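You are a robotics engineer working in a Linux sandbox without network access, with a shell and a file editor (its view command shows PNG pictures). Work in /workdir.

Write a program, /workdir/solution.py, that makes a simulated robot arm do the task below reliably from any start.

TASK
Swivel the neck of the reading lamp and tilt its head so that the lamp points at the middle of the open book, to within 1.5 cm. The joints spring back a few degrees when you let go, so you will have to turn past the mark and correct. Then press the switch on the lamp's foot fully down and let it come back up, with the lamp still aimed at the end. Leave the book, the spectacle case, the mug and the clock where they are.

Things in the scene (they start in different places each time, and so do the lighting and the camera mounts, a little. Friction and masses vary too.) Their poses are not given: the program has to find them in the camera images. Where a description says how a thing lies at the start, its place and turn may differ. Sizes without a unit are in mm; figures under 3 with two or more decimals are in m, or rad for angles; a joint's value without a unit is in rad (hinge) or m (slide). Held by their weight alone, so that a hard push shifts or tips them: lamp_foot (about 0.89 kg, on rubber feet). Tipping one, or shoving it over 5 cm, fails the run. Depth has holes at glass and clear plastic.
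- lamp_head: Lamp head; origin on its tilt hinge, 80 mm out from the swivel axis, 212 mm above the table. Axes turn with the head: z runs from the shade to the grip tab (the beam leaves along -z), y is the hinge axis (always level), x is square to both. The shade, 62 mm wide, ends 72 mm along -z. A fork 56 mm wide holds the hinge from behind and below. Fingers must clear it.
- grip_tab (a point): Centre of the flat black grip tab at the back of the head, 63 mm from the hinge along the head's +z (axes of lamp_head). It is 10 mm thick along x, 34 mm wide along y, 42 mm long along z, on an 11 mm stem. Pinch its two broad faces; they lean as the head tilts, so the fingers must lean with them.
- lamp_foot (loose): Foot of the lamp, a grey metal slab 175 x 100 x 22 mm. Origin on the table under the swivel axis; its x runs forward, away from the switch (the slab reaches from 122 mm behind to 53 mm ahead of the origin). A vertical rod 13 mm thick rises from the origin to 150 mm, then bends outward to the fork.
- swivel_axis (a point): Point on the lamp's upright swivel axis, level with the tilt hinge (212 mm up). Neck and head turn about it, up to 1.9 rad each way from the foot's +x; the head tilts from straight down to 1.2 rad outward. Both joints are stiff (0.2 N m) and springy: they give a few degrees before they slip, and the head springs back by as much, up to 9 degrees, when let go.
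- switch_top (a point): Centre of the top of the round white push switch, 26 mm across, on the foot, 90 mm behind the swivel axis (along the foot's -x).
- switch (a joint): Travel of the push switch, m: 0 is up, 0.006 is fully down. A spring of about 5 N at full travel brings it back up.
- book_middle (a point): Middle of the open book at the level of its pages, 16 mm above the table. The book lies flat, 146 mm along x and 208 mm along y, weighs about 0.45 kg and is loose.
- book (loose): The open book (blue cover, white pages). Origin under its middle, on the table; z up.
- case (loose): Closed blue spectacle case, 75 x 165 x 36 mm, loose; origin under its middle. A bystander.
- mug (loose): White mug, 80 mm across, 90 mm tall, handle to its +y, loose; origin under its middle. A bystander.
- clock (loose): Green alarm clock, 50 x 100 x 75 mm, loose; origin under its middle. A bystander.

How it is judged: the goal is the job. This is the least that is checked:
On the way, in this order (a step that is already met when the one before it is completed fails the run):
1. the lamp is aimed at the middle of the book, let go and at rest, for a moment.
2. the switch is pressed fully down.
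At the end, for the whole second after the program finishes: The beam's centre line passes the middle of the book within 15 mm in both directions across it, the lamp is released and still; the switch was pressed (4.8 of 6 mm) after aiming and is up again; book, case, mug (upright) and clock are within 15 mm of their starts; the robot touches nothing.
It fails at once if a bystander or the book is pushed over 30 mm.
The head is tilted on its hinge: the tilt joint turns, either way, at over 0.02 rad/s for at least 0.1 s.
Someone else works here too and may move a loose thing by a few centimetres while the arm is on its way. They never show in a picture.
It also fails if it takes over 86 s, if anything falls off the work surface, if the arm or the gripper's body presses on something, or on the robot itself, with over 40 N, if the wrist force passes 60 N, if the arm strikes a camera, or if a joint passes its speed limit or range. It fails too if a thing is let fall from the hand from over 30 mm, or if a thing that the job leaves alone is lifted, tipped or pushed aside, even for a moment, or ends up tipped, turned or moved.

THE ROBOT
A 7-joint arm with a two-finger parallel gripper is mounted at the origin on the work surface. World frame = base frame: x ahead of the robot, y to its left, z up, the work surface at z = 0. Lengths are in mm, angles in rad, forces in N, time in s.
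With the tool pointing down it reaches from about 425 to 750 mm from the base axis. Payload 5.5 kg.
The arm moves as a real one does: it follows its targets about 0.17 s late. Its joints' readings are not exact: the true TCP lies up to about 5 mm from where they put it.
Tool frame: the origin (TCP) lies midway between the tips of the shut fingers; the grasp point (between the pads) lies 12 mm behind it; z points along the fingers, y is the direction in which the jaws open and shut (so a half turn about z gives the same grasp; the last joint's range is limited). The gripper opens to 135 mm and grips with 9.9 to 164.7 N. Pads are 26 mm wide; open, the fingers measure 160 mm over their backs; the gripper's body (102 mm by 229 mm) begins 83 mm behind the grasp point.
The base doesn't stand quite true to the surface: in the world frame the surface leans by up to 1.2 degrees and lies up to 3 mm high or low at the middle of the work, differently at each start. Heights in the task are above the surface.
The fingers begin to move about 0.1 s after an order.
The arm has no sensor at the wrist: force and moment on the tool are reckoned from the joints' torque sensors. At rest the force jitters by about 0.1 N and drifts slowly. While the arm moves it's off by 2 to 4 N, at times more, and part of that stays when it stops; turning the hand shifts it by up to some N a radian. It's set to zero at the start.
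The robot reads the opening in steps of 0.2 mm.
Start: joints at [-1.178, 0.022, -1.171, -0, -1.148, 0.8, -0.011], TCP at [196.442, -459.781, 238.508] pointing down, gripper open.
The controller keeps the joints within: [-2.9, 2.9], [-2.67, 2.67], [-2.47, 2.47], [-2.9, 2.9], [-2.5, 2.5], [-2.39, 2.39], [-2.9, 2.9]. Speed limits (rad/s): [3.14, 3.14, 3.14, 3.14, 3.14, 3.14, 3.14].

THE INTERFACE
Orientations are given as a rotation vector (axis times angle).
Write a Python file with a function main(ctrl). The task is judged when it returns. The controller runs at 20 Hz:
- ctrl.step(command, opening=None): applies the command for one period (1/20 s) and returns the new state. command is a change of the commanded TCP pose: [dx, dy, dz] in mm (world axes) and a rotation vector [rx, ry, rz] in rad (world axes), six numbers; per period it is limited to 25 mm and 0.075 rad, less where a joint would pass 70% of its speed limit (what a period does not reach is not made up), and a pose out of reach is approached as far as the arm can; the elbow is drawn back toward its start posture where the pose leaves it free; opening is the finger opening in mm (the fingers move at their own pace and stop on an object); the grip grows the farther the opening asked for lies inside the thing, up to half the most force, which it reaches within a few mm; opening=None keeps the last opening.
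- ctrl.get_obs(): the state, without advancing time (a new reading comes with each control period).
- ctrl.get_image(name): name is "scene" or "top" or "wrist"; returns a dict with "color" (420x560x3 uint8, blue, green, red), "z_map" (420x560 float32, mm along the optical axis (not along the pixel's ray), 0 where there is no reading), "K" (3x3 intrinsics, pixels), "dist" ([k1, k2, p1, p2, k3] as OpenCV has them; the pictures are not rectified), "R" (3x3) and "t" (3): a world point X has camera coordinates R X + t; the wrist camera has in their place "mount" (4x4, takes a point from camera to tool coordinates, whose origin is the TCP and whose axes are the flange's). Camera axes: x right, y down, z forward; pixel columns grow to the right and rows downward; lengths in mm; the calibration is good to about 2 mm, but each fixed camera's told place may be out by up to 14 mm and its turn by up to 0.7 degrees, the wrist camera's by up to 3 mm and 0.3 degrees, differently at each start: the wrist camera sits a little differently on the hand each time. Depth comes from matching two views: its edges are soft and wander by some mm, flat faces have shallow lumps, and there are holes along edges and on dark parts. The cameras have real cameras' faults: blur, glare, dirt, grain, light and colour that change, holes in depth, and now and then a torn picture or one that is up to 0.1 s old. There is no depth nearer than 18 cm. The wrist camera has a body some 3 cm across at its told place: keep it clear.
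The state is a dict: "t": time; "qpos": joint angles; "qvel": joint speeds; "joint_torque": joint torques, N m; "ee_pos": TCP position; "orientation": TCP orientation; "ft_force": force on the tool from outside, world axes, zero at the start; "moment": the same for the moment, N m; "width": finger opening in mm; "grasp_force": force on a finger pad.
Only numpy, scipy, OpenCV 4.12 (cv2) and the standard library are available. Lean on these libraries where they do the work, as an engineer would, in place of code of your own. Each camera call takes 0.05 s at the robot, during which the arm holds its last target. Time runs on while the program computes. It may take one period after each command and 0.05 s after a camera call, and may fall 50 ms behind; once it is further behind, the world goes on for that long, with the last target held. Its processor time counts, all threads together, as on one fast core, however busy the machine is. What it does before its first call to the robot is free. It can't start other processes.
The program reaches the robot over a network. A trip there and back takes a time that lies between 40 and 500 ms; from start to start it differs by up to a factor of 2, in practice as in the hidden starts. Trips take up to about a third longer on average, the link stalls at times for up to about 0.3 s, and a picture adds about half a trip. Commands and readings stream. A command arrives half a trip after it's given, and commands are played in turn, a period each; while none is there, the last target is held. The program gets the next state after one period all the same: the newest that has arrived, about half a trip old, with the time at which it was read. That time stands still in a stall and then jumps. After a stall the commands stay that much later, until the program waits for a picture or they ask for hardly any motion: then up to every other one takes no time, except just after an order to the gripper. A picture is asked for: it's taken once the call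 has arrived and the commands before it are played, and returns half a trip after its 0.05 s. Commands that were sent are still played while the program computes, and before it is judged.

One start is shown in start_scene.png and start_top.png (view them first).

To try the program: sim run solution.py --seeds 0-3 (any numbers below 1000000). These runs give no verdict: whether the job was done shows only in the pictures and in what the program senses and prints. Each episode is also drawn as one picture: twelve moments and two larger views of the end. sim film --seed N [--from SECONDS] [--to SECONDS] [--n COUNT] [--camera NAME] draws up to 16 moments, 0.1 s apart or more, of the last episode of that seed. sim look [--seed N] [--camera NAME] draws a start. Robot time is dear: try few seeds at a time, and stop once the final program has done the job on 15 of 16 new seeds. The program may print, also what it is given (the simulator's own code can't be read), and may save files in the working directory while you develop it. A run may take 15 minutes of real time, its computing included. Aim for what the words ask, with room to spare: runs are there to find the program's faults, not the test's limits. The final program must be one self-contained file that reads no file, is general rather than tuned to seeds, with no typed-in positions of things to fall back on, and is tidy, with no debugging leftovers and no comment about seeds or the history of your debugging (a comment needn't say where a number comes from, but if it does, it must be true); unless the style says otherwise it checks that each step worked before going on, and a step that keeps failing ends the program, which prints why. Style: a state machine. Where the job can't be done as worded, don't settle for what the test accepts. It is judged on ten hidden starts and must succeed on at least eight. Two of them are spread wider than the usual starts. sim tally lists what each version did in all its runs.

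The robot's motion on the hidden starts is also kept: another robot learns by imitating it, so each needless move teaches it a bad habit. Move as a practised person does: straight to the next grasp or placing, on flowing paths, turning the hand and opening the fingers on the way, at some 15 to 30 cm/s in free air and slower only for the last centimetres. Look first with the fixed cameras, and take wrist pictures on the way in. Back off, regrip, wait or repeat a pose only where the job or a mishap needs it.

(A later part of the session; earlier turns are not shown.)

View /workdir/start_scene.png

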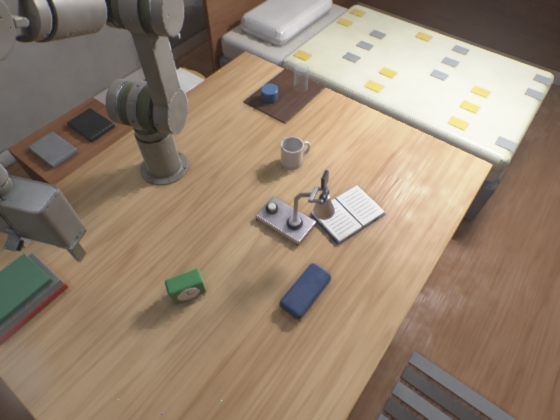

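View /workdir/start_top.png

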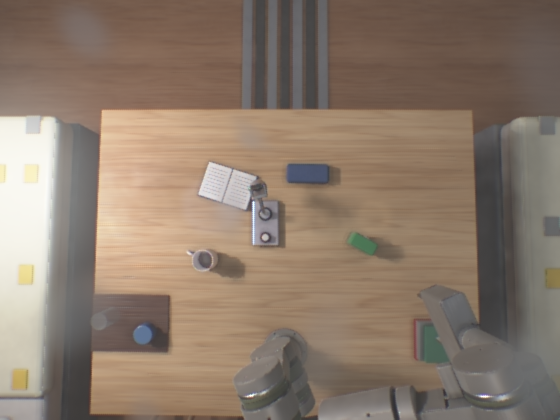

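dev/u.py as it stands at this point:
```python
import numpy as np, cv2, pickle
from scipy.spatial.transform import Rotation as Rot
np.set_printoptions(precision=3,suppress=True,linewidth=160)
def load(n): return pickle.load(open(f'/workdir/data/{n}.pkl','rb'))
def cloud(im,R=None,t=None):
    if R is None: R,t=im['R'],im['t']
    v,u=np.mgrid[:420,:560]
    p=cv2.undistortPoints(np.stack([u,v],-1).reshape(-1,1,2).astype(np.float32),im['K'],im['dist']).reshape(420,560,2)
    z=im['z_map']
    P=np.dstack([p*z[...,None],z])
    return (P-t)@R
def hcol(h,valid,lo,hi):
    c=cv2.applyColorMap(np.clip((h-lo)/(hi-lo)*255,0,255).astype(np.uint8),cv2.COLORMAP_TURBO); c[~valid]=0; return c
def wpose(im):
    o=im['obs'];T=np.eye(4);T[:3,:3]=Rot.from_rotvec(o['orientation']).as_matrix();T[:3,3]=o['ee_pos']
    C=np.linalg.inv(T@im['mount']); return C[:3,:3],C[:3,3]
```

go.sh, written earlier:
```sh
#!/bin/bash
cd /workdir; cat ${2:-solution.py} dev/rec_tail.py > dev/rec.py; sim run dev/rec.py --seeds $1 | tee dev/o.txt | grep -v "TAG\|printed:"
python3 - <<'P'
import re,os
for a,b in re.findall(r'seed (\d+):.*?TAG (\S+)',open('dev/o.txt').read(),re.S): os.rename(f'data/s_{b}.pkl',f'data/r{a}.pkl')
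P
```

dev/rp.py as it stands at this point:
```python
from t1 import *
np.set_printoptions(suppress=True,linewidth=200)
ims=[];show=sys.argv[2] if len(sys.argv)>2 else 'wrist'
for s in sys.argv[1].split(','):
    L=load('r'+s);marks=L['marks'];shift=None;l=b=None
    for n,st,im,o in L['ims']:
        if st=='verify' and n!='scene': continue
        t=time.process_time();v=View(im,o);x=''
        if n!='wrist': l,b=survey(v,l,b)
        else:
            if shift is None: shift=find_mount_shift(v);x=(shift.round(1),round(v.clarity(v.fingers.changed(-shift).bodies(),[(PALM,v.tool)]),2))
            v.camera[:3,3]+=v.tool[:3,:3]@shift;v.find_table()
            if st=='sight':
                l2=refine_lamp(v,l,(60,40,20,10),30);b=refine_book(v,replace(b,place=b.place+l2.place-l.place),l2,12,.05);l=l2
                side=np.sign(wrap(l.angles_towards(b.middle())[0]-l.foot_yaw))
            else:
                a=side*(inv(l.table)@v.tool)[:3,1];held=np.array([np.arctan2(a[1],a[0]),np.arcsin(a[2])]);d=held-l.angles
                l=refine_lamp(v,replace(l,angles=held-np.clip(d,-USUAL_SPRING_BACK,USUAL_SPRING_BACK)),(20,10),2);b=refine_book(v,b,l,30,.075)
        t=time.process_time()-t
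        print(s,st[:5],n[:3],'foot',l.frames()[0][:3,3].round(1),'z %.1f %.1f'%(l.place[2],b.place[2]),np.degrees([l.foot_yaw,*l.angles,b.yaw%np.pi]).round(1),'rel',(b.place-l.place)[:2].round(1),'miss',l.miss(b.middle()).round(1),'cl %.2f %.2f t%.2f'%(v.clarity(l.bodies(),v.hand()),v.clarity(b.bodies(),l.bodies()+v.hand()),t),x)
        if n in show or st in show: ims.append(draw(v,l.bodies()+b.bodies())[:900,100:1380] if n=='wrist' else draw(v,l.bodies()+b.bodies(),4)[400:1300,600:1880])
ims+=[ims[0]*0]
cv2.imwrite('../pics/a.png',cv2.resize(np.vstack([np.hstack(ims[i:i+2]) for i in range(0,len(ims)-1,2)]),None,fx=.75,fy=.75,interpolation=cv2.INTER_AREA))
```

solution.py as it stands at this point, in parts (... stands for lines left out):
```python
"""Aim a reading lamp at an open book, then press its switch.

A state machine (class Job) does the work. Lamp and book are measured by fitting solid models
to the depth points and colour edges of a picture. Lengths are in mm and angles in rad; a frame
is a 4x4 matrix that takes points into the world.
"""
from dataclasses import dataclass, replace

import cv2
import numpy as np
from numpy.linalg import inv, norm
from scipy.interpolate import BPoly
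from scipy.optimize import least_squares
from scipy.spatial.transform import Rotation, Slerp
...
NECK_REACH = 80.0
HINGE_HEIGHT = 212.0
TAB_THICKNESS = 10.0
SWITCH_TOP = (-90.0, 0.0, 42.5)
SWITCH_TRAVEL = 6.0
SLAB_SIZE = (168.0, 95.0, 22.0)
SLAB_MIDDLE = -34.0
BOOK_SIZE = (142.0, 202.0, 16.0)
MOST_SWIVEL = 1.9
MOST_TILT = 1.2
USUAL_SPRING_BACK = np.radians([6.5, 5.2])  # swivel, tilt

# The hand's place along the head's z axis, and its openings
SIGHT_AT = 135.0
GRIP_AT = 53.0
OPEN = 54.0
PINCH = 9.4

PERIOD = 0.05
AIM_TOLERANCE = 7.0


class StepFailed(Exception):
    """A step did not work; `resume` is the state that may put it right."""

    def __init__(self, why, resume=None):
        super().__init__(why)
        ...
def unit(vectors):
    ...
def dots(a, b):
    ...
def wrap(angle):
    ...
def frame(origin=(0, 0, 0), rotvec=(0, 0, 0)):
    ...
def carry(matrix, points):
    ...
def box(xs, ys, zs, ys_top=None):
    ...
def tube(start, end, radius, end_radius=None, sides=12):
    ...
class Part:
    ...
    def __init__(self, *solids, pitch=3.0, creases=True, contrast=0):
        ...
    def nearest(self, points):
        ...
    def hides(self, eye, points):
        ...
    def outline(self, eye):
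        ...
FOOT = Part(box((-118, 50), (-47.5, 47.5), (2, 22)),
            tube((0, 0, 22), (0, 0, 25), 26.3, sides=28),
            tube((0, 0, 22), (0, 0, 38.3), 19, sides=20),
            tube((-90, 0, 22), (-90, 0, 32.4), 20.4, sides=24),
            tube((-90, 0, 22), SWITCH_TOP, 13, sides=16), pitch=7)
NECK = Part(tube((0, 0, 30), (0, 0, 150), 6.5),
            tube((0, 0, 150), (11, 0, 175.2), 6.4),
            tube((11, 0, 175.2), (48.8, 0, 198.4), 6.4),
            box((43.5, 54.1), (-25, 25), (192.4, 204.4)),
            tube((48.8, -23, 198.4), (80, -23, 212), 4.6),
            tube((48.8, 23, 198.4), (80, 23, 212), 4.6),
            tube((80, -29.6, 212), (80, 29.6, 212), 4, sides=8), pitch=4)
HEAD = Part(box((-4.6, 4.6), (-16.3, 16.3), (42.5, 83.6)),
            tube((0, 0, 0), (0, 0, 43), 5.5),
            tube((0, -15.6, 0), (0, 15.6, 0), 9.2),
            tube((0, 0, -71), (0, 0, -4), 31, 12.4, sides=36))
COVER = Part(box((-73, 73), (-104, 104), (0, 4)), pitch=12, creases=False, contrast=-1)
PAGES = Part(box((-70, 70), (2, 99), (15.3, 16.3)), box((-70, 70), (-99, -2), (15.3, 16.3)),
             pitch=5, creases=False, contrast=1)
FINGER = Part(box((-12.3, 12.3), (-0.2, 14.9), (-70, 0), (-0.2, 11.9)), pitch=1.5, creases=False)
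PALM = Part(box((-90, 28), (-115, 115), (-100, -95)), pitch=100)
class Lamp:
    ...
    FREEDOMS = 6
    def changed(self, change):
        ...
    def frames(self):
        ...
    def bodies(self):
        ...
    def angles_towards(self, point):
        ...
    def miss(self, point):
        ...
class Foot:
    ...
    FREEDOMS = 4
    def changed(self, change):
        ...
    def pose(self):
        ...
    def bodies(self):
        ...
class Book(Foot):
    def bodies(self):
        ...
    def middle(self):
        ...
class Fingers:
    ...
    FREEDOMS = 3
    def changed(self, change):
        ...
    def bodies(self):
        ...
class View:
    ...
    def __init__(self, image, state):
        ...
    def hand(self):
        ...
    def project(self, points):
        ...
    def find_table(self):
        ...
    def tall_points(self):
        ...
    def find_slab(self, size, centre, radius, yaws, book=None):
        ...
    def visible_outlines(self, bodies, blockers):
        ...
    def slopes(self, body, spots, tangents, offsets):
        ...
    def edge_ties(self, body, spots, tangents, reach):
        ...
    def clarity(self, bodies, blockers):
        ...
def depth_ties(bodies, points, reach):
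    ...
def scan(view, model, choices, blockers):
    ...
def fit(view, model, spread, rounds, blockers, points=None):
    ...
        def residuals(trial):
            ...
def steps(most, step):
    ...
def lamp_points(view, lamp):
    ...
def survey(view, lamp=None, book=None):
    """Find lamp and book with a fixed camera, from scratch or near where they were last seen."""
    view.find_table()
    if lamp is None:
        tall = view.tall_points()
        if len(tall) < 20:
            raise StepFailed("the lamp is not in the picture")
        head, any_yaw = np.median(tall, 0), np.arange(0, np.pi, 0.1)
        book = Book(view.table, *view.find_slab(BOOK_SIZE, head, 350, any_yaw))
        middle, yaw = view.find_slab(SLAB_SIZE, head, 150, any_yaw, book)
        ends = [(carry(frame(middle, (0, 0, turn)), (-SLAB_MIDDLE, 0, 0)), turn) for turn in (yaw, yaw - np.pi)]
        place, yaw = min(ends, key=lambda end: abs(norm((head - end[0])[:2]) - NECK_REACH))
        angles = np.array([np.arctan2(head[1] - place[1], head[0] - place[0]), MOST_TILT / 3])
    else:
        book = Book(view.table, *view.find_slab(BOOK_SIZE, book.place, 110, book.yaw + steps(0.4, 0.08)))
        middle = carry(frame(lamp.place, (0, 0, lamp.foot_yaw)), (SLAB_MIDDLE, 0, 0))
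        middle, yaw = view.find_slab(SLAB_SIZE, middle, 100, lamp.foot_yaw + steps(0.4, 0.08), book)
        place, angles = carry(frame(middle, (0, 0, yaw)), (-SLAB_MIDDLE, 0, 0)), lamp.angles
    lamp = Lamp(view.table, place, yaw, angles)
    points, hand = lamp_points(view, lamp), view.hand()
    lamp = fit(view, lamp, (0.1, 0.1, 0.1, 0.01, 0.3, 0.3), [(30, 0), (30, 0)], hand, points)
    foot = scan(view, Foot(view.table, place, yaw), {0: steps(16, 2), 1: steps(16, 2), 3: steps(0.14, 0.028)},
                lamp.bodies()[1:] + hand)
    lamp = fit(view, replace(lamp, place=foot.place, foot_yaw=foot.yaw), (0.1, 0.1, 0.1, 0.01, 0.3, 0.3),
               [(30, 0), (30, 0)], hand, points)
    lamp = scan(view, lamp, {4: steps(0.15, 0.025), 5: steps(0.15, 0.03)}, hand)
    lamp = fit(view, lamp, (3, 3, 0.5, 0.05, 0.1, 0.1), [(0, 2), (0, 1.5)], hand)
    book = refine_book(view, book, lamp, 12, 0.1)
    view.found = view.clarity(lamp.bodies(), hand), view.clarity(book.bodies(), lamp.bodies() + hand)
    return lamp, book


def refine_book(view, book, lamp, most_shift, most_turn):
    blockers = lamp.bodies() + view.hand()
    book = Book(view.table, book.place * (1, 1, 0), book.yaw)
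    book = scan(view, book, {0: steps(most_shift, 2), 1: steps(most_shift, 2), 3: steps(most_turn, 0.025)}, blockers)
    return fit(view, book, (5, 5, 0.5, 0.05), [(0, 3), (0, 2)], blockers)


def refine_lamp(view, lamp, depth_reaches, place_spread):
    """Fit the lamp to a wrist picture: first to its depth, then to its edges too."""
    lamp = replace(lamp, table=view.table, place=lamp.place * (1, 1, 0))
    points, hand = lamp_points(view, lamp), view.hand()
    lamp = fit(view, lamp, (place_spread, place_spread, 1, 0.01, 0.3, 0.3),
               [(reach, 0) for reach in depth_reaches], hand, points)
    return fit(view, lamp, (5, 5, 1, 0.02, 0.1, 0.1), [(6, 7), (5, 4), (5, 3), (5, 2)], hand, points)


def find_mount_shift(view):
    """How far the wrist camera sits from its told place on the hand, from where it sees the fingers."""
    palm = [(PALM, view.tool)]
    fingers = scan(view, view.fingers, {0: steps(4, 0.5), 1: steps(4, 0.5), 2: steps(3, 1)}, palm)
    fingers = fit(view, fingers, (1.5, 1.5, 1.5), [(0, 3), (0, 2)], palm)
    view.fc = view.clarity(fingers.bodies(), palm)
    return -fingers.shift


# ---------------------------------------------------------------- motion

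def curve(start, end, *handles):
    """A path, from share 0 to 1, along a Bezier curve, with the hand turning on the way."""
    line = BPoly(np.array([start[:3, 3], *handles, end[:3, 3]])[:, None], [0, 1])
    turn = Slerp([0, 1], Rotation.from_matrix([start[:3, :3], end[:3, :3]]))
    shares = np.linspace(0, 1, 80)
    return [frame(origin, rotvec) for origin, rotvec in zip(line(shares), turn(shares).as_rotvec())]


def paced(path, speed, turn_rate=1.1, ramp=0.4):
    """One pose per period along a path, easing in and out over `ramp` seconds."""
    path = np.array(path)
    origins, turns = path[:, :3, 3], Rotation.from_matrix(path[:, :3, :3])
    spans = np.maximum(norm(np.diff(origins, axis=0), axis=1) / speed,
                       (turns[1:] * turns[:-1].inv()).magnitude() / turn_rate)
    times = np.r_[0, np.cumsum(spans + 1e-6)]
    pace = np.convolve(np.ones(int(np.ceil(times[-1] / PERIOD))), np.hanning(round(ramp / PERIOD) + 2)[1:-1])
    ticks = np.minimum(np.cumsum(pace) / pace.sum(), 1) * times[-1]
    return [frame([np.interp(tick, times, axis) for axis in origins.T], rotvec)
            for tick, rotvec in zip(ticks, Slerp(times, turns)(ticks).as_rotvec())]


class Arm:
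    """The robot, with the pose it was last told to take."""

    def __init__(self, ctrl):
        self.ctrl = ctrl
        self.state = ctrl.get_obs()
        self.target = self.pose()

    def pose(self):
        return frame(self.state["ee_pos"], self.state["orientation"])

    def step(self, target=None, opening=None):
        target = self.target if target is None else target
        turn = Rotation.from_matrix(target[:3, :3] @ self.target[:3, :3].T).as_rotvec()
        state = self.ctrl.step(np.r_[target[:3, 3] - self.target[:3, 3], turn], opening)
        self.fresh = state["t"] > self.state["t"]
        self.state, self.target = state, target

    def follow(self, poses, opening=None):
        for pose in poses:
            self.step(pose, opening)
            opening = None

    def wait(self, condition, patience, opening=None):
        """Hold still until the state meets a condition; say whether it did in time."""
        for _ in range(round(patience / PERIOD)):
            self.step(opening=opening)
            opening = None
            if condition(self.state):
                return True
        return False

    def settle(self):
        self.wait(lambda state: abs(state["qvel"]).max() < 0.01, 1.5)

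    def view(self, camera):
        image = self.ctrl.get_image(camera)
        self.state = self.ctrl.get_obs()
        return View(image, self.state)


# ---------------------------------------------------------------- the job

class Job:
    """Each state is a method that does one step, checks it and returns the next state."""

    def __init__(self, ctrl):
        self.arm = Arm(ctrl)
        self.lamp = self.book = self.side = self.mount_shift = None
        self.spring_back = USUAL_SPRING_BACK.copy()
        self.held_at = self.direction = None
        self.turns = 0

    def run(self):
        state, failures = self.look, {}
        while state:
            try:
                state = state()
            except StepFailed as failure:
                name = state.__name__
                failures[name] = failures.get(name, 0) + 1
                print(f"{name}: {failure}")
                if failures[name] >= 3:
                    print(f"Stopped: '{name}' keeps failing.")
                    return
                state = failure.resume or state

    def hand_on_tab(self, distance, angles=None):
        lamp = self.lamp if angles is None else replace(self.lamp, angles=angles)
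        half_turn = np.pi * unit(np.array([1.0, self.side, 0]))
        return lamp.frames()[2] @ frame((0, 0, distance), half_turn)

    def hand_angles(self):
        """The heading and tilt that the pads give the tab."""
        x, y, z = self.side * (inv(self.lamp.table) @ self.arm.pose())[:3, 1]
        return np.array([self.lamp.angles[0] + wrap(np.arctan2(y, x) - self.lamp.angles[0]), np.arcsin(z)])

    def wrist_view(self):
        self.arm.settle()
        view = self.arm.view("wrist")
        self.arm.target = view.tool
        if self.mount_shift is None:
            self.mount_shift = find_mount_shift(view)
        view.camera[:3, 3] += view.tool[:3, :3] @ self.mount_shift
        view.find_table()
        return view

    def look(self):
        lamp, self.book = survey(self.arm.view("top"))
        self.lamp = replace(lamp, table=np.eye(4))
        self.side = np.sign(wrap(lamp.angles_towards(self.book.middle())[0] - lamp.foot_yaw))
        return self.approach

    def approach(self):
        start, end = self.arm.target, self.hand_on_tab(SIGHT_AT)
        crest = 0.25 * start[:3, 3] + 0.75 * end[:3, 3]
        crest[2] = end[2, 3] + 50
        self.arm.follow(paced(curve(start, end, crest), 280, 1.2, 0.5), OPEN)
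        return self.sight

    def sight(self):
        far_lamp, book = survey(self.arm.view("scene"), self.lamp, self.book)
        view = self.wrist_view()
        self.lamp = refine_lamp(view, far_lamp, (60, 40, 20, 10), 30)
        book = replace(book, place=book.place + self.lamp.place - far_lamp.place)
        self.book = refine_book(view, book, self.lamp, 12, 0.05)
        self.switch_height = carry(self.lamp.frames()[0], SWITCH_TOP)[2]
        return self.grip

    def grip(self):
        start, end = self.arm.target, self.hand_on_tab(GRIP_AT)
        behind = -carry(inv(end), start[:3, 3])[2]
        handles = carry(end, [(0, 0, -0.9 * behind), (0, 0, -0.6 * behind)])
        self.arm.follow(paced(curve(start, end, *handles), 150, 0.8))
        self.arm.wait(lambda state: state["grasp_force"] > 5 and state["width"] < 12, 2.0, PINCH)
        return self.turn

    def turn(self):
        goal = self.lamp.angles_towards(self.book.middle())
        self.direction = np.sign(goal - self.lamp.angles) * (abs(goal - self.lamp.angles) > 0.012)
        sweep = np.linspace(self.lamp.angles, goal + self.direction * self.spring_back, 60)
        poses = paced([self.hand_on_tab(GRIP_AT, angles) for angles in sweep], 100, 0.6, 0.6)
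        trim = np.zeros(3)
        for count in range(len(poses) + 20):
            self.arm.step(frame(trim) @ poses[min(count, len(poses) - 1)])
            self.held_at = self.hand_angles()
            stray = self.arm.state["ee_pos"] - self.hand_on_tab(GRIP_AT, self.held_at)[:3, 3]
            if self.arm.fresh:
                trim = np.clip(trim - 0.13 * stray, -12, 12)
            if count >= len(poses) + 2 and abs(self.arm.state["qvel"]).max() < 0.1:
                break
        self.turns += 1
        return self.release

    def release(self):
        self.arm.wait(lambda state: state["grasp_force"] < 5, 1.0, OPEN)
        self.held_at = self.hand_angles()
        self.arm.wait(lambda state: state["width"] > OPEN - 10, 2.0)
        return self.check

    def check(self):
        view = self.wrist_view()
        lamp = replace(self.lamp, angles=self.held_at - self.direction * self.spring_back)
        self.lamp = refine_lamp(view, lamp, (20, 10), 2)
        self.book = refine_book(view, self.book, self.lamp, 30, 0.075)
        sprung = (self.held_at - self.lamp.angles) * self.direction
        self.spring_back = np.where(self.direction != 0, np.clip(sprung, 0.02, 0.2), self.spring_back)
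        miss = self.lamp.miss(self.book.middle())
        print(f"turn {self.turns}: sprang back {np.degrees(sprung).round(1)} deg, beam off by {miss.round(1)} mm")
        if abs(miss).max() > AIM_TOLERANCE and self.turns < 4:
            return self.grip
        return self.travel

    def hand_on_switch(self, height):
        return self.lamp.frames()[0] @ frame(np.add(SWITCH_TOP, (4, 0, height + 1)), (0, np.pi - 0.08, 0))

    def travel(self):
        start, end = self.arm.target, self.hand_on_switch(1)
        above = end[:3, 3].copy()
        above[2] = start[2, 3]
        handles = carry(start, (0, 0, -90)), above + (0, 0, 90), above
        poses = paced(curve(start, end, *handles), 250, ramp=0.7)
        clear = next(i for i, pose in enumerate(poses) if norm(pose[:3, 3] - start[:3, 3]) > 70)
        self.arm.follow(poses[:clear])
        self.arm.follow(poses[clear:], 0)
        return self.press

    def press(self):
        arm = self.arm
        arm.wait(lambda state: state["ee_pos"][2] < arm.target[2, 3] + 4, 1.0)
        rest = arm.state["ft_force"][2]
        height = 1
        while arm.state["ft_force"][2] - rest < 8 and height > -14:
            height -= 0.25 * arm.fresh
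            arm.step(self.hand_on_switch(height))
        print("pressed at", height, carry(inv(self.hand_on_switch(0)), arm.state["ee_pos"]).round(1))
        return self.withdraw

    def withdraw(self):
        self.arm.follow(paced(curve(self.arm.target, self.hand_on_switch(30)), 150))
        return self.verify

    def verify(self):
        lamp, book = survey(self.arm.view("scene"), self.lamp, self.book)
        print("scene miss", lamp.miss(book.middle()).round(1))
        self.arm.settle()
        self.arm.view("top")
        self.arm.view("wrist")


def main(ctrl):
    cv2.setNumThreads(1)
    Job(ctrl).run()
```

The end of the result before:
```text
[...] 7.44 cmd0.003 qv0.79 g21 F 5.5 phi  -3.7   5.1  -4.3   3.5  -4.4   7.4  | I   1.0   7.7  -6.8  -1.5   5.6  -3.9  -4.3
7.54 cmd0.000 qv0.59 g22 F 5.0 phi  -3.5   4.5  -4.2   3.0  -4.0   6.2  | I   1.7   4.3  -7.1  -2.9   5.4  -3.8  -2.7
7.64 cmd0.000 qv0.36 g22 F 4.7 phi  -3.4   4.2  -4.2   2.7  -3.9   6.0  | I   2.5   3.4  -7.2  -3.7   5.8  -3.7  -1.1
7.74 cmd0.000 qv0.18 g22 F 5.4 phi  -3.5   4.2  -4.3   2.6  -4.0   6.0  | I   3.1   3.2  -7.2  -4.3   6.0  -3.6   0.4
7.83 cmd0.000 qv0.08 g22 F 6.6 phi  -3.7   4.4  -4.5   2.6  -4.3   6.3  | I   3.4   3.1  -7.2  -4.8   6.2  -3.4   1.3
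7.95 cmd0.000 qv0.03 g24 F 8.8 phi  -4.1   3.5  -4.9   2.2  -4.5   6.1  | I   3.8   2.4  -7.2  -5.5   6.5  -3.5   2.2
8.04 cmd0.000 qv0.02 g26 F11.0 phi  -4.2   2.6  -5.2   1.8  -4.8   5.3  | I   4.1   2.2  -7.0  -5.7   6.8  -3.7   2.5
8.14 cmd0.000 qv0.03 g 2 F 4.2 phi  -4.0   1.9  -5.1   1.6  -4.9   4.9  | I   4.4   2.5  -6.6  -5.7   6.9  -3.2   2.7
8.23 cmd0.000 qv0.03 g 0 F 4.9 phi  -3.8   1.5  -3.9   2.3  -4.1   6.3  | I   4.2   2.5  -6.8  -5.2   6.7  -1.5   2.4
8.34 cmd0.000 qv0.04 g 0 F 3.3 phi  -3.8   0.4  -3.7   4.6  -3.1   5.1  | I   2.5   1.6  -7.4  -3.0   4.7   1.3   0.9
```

```bash
cd /workdir; python3 - <<'E'
s=open('solution.py').read()
a=s.index("# ---------------------------------------------------------------- motion")
b=s.index("def curve(");c=s.index("class Arm:")
s=s[:b]+'''JOINT_AXES = np.array([(0, 0, 1), (0, 1, 0), (0, -1, 0), (0, 0, 1), (0, -1, 0), (0, 1, 0), (0, 0, 1)])
LINKS = np.array([(0, 21.2, 278.5), (0, 0, 313.8), (0, 0, 424.7), (0, -15.5, 0),
                  (0, 0, 136.7), (0, 0, 415), (0, 0, 0)])
LINK_MOMENTS = np.array([(0, 0, 0), (0.4, 0, 53.4), (-3.3, 0, 20.5), (-2.9, -0.3, 20.5),
                         (0.8, -0.3, 6.4), (-0.2, -0.3, 2.5), (-0.1, -0.5, 2.5)])  # of their weight, N m
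JOINT_FRICTION = np.array([11.6, 31.0, 16.2, 8.2, 5.6, 4.8, 0.95])  # N m
JOINT_SLACK = np.array([3.7, 4.2, 3.7, 4.2, 3.4, 4.8, 2.0]) * 1e-3  # servo error that overcomes the friction


def arm_model(joints):
    """The TCP's Jacobian, and the joint torques that carry the arm's weight."""
    link, hinges = np.eye(4), []
    for axis, angle, reach, moment in zip(JOINT_AXES, joints, LINKS, LINK_MOMENTS):
        link = link @ frame(rotvec=axis * angle)
        hinges.append((link[:3, 3], link[:3, :3] @ axis, link[:3, :3] @ moment))
        link = link @ frame(reach)
    origins, axes, moments = np.swapaxes(hinges, 0, 1)
    jacobian = np.c_[np.cross(axes, link[:3, 3] - origins), axes].T
    return jacobian, np.cross(axes, np.cumsum(moments[::-1], 0)[::-1])[:, 2]


def twist(start, end):
    """The shift and turn, in world axes, from one pose to another."""
    return np.r_[end[:3, 3] - start[:3, 3], Rotation.from_matrix(end[:3, :3] @ start[:3, :3].T).as_rotvec()]


def twisted(pose, change):
    result = frame(rotvec=change[3:]) @ pose
    result[:3, 3] = pose[:3, 3] + change[:3]
    return result


'''+s[b:c]+'''class Arm:
    """The robot, with its newest state and the pose it was last told to take."""

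    def __init__(self, ctrl):
        self.ctrl = ctrl
        self.state = ctrl.get_obs()
        self.fresh = True  # false while the link stalls
        self.target = self.pose()

    def pose(self):
        return frame(self.state["ee_pos"], self.state["orientation"])

    def step(self, target, opening=None):
        state = self.ctrl.step(twist(self.target, target), opening)
        self.fresh = state["t"] > self.state["t"]
        self.state, self.target = state, target

    def follow(self, poses, opening=None):
        for pose in poses:
            self.step(pose, opening)
            opening = None

    def wait(self, condition, patience, opening=None):
        """Hold the target until the state meets a condition; say whether it did in time."""
        for _ in range(round(patience / PERIOD)):
            self.step(self.target, opening)
            opening = None
            if self.fresh and condition(self.state):
                return True
        return False

    def arrive(self, within):
        return self.wait(lambda state: norm(state["ee_pos"] - self.target[:3, 3]) < within, 1.5)

    def view(self, camera):
        image = self.ctrl.get_image(camera)
        self.state = self.ctrl.get_obs()
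        return View(image, self.state)

    def without_slack(self, poses):
        """Targets that keep the hand on the poses: a joint that reverses is led by its slack."""
        joints, last = self.state["qpos"].copy(), self.target
        wound = np.clip((self.state["joint_torque"] - arm_model(joints)[1]) / JOINT_FRICTION, -1, 1)
        needed = wound
        for pose in poses:
            jacobian = arm_model(joints)[0]
            motion = np.linalg.pinv(jacobian) @ twist(last, pose)
            joints, last = joints + motion, pose
            needed = np.clip(needed + 8 * motion / JOINT_SLACK, -1, 1)
            lead = jacobian @ (JOINT_SLACK * (needed - wound))
            yield twisted(pose, lead)
        for share in (1, 0.7, 0.35, 0):  # at rest the servos make up for friction themselves
            yield twisted(last, share * lead)


# ---------------------------------------------------------------- the job

class Job:
    """Each state is a method that does one step, checks it and returns the next state.

    look > approach > sight > grip > turn > release > check > travel > press > withdraw > verify;
    check leads back to grip while the aim needs correcting.
    """

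    def __init__(self, ctrl):
        self.arm = Arm(ctrl)
        self.fixed_cameras = ["scene", "top"]
        self.lamp = self.book = None
        self.side = None  # 1 if the wrist camera rides on the head's left, -1 if on its right
        self.mount_shift = None
        self.switch_level = None
        self.free_force = None  # the force reading while the hand touches nothing
        self.spring_back = USUAL_SPRING_BACK.copy()
        self.direction = self.held_at = None  # of the last turn, and the angles at which it ended
        self.turns = 0

    def run(self):
        state, failures = self.look, Counter()
        while state:
            try:
                state = state()
            except StepFailed as failure:
                name = state.__name__
                print(f"{name}: {failure}")
                failures[name] += 1
                if failures[name] >= MOST_FAILURES:
                    print(f"Stopped: '{name}' keeps failing.")
                    return
                state = failure.resume or state

    def hand_on_tab(self, distance, angles=None):
        """The pose with the pads parallel to the tab and their tips this far from the hinge."""
        lamp = self.lamp if angles is None else replace(self.lamp, angles=angles)
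        return lamp.frames()[2] @ frame((0, 0, distance), np.pi * unit(np.array([1.0, self.side, 0])))

    def hand_on_switch(self, height):
        """The pose with the fingertips this far above the switch, the hand leaning away from the rod."""
        pose = self.lamp.frames()[0] @ frame(np.add(SWITCH_TOP, (4, 0, 0)), (0, np.pi - 0.08, 0))
        pose[2, 3] = self.switch_level + 2 + height
        return pose

    def hand_angles(self):
        """The heading and tilt that the pads give the tab."""
        x, y, z = self.side * (inv(self.lamp.table) @ self.arm.pose())[:3, 1]
        return np.array([self.lamp.angles[0] + wrap(np.arctan2(y, x) - self.lamp.angles[0]), np.arcsin(z)])

    def load(self):
        return self.arm.state["ft_force"] - self.free_force

    def survey(self, cameras, *last_seen):
        """Lamp and book from the first of two fixed cameras that shows both clearly."""
        try:
            return survey(self.arm.view(cameras[0]), *last_seen)
        except StepFailed:
            return survey(self.arm.view(cameras[1]), *last_seen)

    def wrist_view(self):
        self.arm.wait(lambda state: abs(state["qvel"]).max() < 0.015, 1.5)
        view = self.arm.view("wrist")
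        self.arm.target = view.tool
        if self.mount_shift is None:
            self.mount_shift = find_mount_shift(view)
        if self.mount_shift is not None:
            view.camera[:3, 3] += view.tool[:3, :3] @ self.mount_shift
        view.find_table()
        return view

    def look(self):
        lamp, self.book = self.survey(("top", "scene"))
        self.side = np.copysign(1, wrap(lamp.angles_towards(self.book.middle())[0] - lamp.foot_yaw))
        self.lamp = replace(lamp, table=np.eye(4))  # the table is truer than the camera's told place
        return self.approach

    def approach(self):
        start, end = self.arm.target, self.hand_on_tab(SIGHT_AT)
        crest = np.r_[(start[:2, 3] + 2 * end[:2, 3]) / 3, end[2, 3] + 40]
        self.arm.follow(paced(curve(start, end, crest), 280, 1.2, 0.5), OPEN)
        return self.sight

    def sight(self):
        """Measure the lamp from just above it; a fixed camera first shows whether things were moved."""
        try:
            lamp, book = survey(self.arm.view("scene"), self.lamp, self.book)
        except StepFailed:
            lamp, book = self.lamp, self.book
        view = self.wrist_view()
        self.lamp = refine_lamp(view, lamp, roughly_known=True)
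        self.switch_level = carry(self.lamp.frames()[0], SWITCH_TOP)[2]
        self.book = Book(view.table, (book.place + self.lamp.place - lamp.place) * (1, 1, 0), book.yaw)
        return self.grip

    def grip(self):
        arm = self.arm
        start, end = arm.target, self.hand_on_tab(GRIP_AT)
        behind = -carry(inv(end), start[:3, 3])[2]
        handles = carry(end, [(0, 0, -0.9 * behind), (0, 0, -0.6 * behind)]) if behind > 30 else []
        arm.follow(paced(curve(start, end, *handles), 150, 0.7))
        if not arm.arrive(20):
            raise StepFailed("the hand does not reach the tab", self.back_off)
        arm.wait(lambda state: state["width"] < OPEN - 10, 1.0, PINCH)
        self.free_force = arm.state["ft_force"]
        if not arm.wait(lambda state: state["grasp_force"] > 10 and abs(state["width"] - TAB_THICKNESS) < 1, 1.0):
            raise StepFailed("the tab is not between the pads", self.back_off)
        return self.turn

    def turn(self):
        """Swivel and tilt together, past the mark by as much as the joints will spring back."""
        arm, now = self.arm, self.lamp.angles
        goal = self.lamp.angles_towards(self.book.middle())
        self.direction = np.sign(goal - now) * (abs(goal - now) > 0.017)
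        goal = np.where(self.direction, goal + self.direction * self.spring_back, now)
        ahead = now[0] - wrap(now[0] - self.lamp.foot_yaw)
        goal = np.clip(goal, (ahead - MOST_SWIVEL, 0), (ahead + MOST_SWIVEL, MOST_TILT))
        path = [self.hand_on_tab(GRIP_AT, angles) for angles in np.linspace(now, goal, 40)]
        self.turns += 1
        give = 0.0
        for pose in arm.without_slack(paced(path, 100, np.clip(norm(goal - now), 0.3, 0.55))):
            if arm.fresh:  # bear lightly on the lamp, so that its foot is neither lifted nor rocked
                give = np.clip(give + 0.02 * (self.load()[2] - BEARING_FORCE), -8, 8)
            arm.step(frame((0, 0, give)) @ pose)
            if norm(self.load()) > 32:
                raise StepFailed("the lamp resists too much", self.back_off)
        if arm.state["grasp_force"] < 5:
            raise StepFailed("the tab slipped from the pads", self.back_off)
        return self.release

    def release(self):
        self.arm.wait(lambda state: state["grasp_force"] < 5, 1.0, OPEN)
        self.held_at = self.hand_angles()
        if not self.arm.wait(lambda state: state["width"] > OPEN - 2, 1.5):
            raise StepFailed("the fingers do not open")
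        return self.check

    def check(self):
        """Sight along the released head, which shows it and the book in one picture."""
        view = self.wrist_view()
        expected = replace(self.lamp, angles=self.held_at - self.direction * self.spring_back)
        self.lamp = refine_lamp(view, expected, roughly_known=False)
        self.book = refine_book(view, self.book, self.lamp, 40, 0.075)
        sprung = (self.held_at - self.lamp.angles) * self.direction
        self.spring_back += 0.4 * abs(self.direction) * (np.clip(sprung, 0, MOST_SPRING_BACK) - self.spring_back)
        miss = self.lamp.miss(self.book.middle())
        print(f"turn {self.turns}: sprang back {np.degrees(sprung).round(1)} deg, beam off by {miss.round(1)} mm")
        if abs(miss).max() <= AIM_TOLERANCE:
            return self.travel
        if self.turns >= MOST_TURNS:
            print("Stopped: the beam does not come to rest on the middle of the book.")
            return None
        return self.grip

    def back_off(self):
        self.arm.wait(lambda state: state["width"] > OPEN - 10, 1.5, OPEN)
        start = self.arm.target
        self.arm.follow(paced(curve(start, start @ frame((0, 0, GRIP_AT - SIGHT_AT))), 150))
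        self.lamp = replace(self.lamp, angles=self.hand_angles())
        return self.sight

    def travel(self):
        """Draw back off the tab and swing down to the switch in one arc, shutting the fingers."""
        start, end = self.arm.target, self.hand_on_switch(HOVER)
        above = np.r_[end[:2, 3], start[2, 3]]
        poses = paced(curve(start, end, carry(start, (0, 0, -90)), above + (0, 0, 90), above), 250, ramp=0.7)
        clear = next(i for i, pose in enumerate(poses) if norm(pose[:3, 3] - start[:3, 3]) > 70)
        self.arm.follow(poses[:clear])
        self.arm.follow(poses[clear:], 0)
        return self.press

    def press(self):
        """Push until the force is well above the spring's, which is when the switch meets its stop."""
        arm = self.arm
        arm.arrive(5)
        self.free_force = arm.state["ft_force"]
        height = HOVER
        while self.load()[2] < PRESS_FORCE:
            if height < -SWITCH_TRAVEL - 8:
                raise StepFailed("the switch's stop is not felt", self.rise)
            height -= 0.25 * arm.fresh
            arm.step(self.hand_on_switch(height))
        print("pressed at", height, carry(inv(self.hand_on_switch(0)), arm.state["ee_pos"]).round(1))
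        return self.withdraw

    def withdraw(self):
        self.arm.follow(paced(curve(self.arm.target, self.hand_on_switch(30)), 150))
        return self.verify

    def verify(self):
        lamp, book = self.survey(("scene", "top"), self.lamp, self.book)
        print("scene miss", lamp.miss(book.middle()).round(1))
        self.arm.view("top")
        self.arm.view("wrist")

    def rise(self):
        """From the switch back to the place above the tab."""
        start, end = self.arm.target, self.hand_on_tab(SIGHT_AT)
        above = np.r_[start[:2, 3], end[2, 3] + 20]
        self.arm.follow(paced(curve(start, end, above, above), 250), OPEN)
        return self.sight


def main(ctrl):
    cv2.setNumThreads(1)
    Job(ctrl).run()
'''
s=s.replace("from dataclasses","from collections import Counter\nfrom dataclasses")
s=s.replace("np.radians([6.5, 5.2])  # swivel, tilt","np.radians([6.9, 5.5])  # swivel, tilt\nMOST_SPRING_BACK = np.radians(10)").replace("PINCH = 9.4","PINCH = 9.1")
s=s.replace("AIM_TOLERANCE = 7.0\n","AIM_TOLERANCE = 8.0\nHOVER = 1.5\nBEARING_FORCE = 3.0\nPRESS_FORCE = 8.0\nMOST_TURNS = 8\nMOST_FAILURES = 4\n")
a=s.index("def refine_book(");b=s.index("# ---------------------------------------------------------------- motion")
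s=s[:a]+'''def refine_book(view, book, lamp, most_shift, most_turn):
    """Fit the book to the colour edges near where it is thought to lie."""
    blockers = lamp.bodies() + view.hand()
    shifts = steps(most_shift, 2)
    book = Book(view.table, book.place * (1, 1, 0), book.yaw)
    book = scan(view, book, {0: shifts, 1: shifts, 3: steps(most_turn, 0.025)}, blockers)
    book = fit(view, book, (5, 5, 0.2, 0.05), [(0, 3), (0, 2)], blockers)
    if view.clarity(book.bodies(), blockers) < 2.2:
        raise StepFailed("the book's outline is not found")
    return book


def refine_lamp(view, lamp, roughly_known):
    """Fit the lamp to a wrist picture: first to its depth, then to its edges too."""
    lamp = replace(lamp, table=view.table, place=lamp.place * (1, 1, 0))
    points, hand = lamp_points(view, lamp), view.hand()
    if roughly_known:
        lamp = fit(view, lamp, (30, 30, 1, 0.01, 0.3, 0.3), [(60, 0), (40, 0), (20, 0), (10, 0), (6, 7)], hand, points)
        lamp = scan(view, lamp, {3: steps(0.3, 0.006)}, hand)
    else:
        lamp = fit(view, lamp, (3, 3, 1, 0.005, 0.3, 0.3), [(20, 0), (10, 0), (6, 7)], hand, points)
    lamp = fit(view, lamp, (5, 5, 1, 0.005, 0.1, 0.1), [(5, 4), (5, 3), (5, 2)], hand, points)
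    if view.clarity(lamp.bodies(), hand) < 1.35:
        raise StepFailed("the lamp's outline is not found")
    return lamp


def find_mount_shift(view):
    """How far the wrist camera sits from its told place on the hand, if it sees the fingers clearly."""
    palm = [(PALM, view.tool)]
    fingers = scan(view, view.fingers, {0: steps(4, 0.5), 1: steps(4, 0.5), 2: steps(3, 1)}, palm)
    fingers = fit(view, fingers, (1.5, 1.5, 1.5), [(0, 3), (0, 2)], palm)
    return -fingers.shift if view.clarity(fingers.bodies(), palm) > 1.6 else None


'''+s[b:]
a=s.index("    book = refine_book(view, book, lamp, 12, 0.1)");b=s.index("def refine_book(")
s=s[:a]+'''    if view.clarity(lamp.bodies(), hand) < 1.2:
        raise StepFailed("the lamp's outline is not found")
    return lamp, refine_book(view, book, lamp, 16, 0.125)


'''+s[b:]
open('solution.py','w').write(s)
r=open('dev/rp.py').read()
r=r.replace("refine_lamp(v,l,(60,40,20,10),30);b=refine_book(v,replace(b,place=b.place+l2.place-l.place),l2,12,.05)","refine_lamp(v,l,True);b=Book(v.table,(b.place+l2.place-l.place)*(1,1,0),b.yaw)").replace(",(20,10),2)",",False)").replace("l,30,.075","l,40,.075")
r=r.replace("if st=='verify' and n!='scene': continue","if st=='verify' and n=='wrist': continue").replace("if n!='wrist': l,b=survey(v,l,b)","""if n!='wrist':
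            try: l,b=survey(v,l,b)
            except StepFailed as e: print(s,st,n,e);continue""")
open('dev/rp.py','w').write(r)
E
cat > dev/st.py <<'E'
import sys; sys.path.insert(0,'/workdir')
from u import load
from solution import *
np.set_printoptions(suppress=True,linewidth=200,precision=1)
for s in sys.argv[1].split(','):
    L=load('r'+s);m=L['marks']+[('end',len(L['steps']))]
    for a,b in zip(m,m[1:]):
        if a[0]!='turn': continue
        J=Job.__new__(Job);J.lamp=Lamp(**a[3]);J.arm=Arm.__new__(Arm);J.side=np.sign(a[5][:3,0]@J.lamp.frames()[2][:3,1])
        F0=L['steps'][a[1]-5][2]['ft_force'];E=[];F=[]
        for k,(d,op,o) in enumerate(L['steps'][a[1]-1:b[1]+12]):
            if o['grasp_force']<10: break
            J.arm.state=o;h=J.hand_angles();E.append(o['ee_pos']-J.hand_on_tab(GRIP_AT,h)[:3,3]);F.append(o['ft_force']-F0)
            if len(sys.argv)>2 and k%2==0: print('  %.2f'%o['t'],np.degrees(h),E[-1],F[-1],'%.1f %.0f qv%.2f'%(o['width'],o['grasp_force'],abs(o['qvel']).max()))
        E=np.array(E);F=np.array(F)
        print(s,'stray max %.1f'%norm(E,axis=1).max(),'end',E[-1]@J.lamp.frames()[0][:3,:3],'Fz %.1f..%.1f'%(F[:,2].min(),F[:,2].max()),'Fend',F[-1],'held-goal',np.degrees(h-J.lamp.angles_towards(Book(**a[4]).middle())))
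E
dev/go.sh 1-3; cd dev; python3 st.py 2 v; python3 st.py 1,3
```

```text
seed 1: ran (15.27 s, 0.49 s of it while the program computed)
  peaks (forces smoothed over 0.04 s; joint_speed as a share of its limit): {'wrist_N': 22.35, 'joint_speed': 0.26}
    turn 1: sprang back [6.6 5.8] deg, beam off by [ 1.8 -3.7] mm
    pressed at -4.75 [ 0.9 -0.9  3.9]
    scene miss [ 2.1 -3.4]
    look@0.0 approach@0.2 sight@3.1 grip@3.8 turn@5.4 release@8.1 check@8.6 travel@9.1 press@11.2 withdraw@12.6 verify@13.2
    qmax [1.18 0.2  1.71 0.73 1.22 0.94 1.43]
seed 2: ran (15.52 s, 0.57 s of it while the program computed)
  peaks (forces smoothed over 0.04 s; joint_speed as a share of its limit): {'wrist_N': 21.09, 'joint_speed': 0.27}
    turn 1: sprang back [6.4 5.5] deg, beam off by [-1.  -2.7] mm
    pressed at -6.0 [-0.2 -0.3  4.4]
    scene miss [ 1.4 -2.3]
    look@0.0 approach@0.3 sight@3.1 grip@3.8 turn@5.5 release@8.0 check@8.6 travel@9.0 press@11.2 withdraw@12.9 verify@13.5
    qmax [1.18 0.3  1.81 0.57 1.23 0.85 1.79]
seed 3: ran (15.42 s, 0.47 s of it while the program computed)
  peaks (forces smoothed over 0.04 s; joint_speed as a share of its limit): {'wrist_N': 21.74, 'joint_speed': 0.28}
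    turn 1: sprang back [6.7 6.6] deg, beam off by [ 2.  -1.1] mm
    pressed at -6.25 [ 1.1 -0.4  5.1]
    scene miss [8.9 1.1]
    look@0.0 approach@0.2 sight@3.1 grip@3.9 turn@5.5 release@7.9 check@8.4 travel@8.8 press@11.0 withdraw@12.8 verify@13.4
    qmax [1.18 0.31 1.88 0.69 1.25 0.97 1.39]
seed 1 drawn, picture: /workdir/pics/film_21_1.png
seed 2 drawn, picture: /workdir/pics/film_21_2.png
seed 3 drawn, picture: /workdir/pics/film_21_3.png
3 run
  5.53 [-10.   13.7] [ 0.6 -0.2  0. ] [-0.9 -0.4 -0.2] 9.9 33 qv0.00
  5.62 [-10.   13.7] [ 0.6 -0.2  0. ] [-0.5 -0.6 -0. ] 9.9 33 qv0.00
  5.72 [-10.   13.7] [ 0.6 -0.2  0. ] [-0.4 -0.5 -0.1] 9.9 33 qv0.00
  5.83 [-10.   13.7] [ 0.4 -0.2  0. ] [ 0.5 -0.8  2. ] 9.9 33 qv0.04
  5.92 [-9.2 13.9] [ 0.4 -0.1 -0. ] [ 0.7 -1.1  3. ] 9.9 33 qv0.19
  6.02 [-7.7 14.4] [ 0.5 -0.3 -0.1] [ 0.7 -1.3  1.8] 9.9 33 qv0.34
  6.12 [-5.3 15.2] [ 0.6 -0.4 -0.1] [ 1.1 -1.9  2.4] 9.9 33 qv0.46
  6.22 [-2.8 16.1] [ 0.5 -0.4 -0. ] [ 2.  -2.5  2.5] 9.9 33 qv0.52
  6.33 [ 0.3 17.1] [ 0.5 -0.5  0. ] [ 2.6 -3.4  2.1] 9.9 33 qv0.57
  6.42 [ 2.9 18. ] [ 0.5 -0.5  0. ] [ 1.8 -2.   2.3] 9.9 33 qv0.60
  6.53 [ 6.1 19.1] [ 0.6 -0.5  0.1] [ 0.6 -2.7  2.5] 9.9 33 qv0.63
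  6.61 [ 8.5 19.9] [ 0.6 -0.5  0.1] [ 0.9 -1.4  2.8] 9.9 33 qv0.65
  6.72 [11.9 21.1] [ 0.8 -0.4  0.2] [ 2.3 -1.1  2.9] 9.9 33 qv0.69
  6.83 [14.9 22.1] [ 0.9 -0.4  0.2] [ 2.7 -1.4  4.2] 9.9 33 qv0.71
  6.92 [17.8 23.1] [ 1.  -0.4  0.3] [ 2.3 -0.8  3.9] 9.9 33 qv0.74
  7.00 [20.  23.9] [ 1.  -0.4  0.4] [ 2.2 -1.1  5. ] 9.9 33 qv0.76
  7.12 [23.7 25.1] [ 1.2 -0.3  0.5] [ 2.1 -0.5  5.1] 9.9 33 qv0.78
  7.22 [26.6 26.1] [ 1.2 -0.2  0.6] [ 1.7 -0.1  5.3] 9.9 33 qv0.80
  7.33 [29.5 27.1] [ 1.1 -0.1  0.7] [2.4 0.4 6.6] 9.9 33 qv0.81
  7.42 [32.5 28.1] [1.2 0.  0.8] [2.9 0.7 6. ] 9.9 33 qv0.81
  7.52 [35.1 29.1] [ 2.3 -0.2  0.7] [2.6 0.2 4.6] 9.9 33 qv0.81
  7.62 [38.3 30.1] [ 1.7 -0.1  1.2] [1.3 0.1 4.1] 9.9 33 qv0.80
  7.72 [41.2 31.1] [ 1.7 -0.   1.2] [2.3 0.  3.4] 9.9 33 qv0.76
  7.83 [43.9 32. ] [1.7 0.4 1.3] [1.9 0.3 3.6] 9.9 33 qv0.61
  7.92 [45.6 32.6] [1.6 0.6 1.5] [ 2.  -0.6  2.1] 9.9 33 qv0.39
  8.03 [46.7 32.9] [1.1 0.8 1.2] [3.6 0.1 7.3] 9.9 33 qv0.17
  8.12 [47.1 33.1] [1.4 0.9 1.5] [1.9 0.1 3.6] 9.9 32 qv0.04
  8.22 [47.2 33.1] [1.6 0.1 1.6] [1.7 0.8 3.6] 9.9 33 qv0.01
2 stray max 2.4 end [1.5 0.5 1.6] Fz -0.2..7.3 Fend [1.7 0.8 3.6] held-goal [6.9 5.6]
1 stray max 2.8 end [1.4 1.2 2.1] Fz -0.1..8.4 Fend [5.5 3.2 7.5] held-goal [7.  5.6]
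3 stray max 1.9 end [ 0.3  0.3 -0.8] Fz -2.7..4.2 Fend [ 1.7 -1.1  1.6] held-goal [-6.7  5.5]
```

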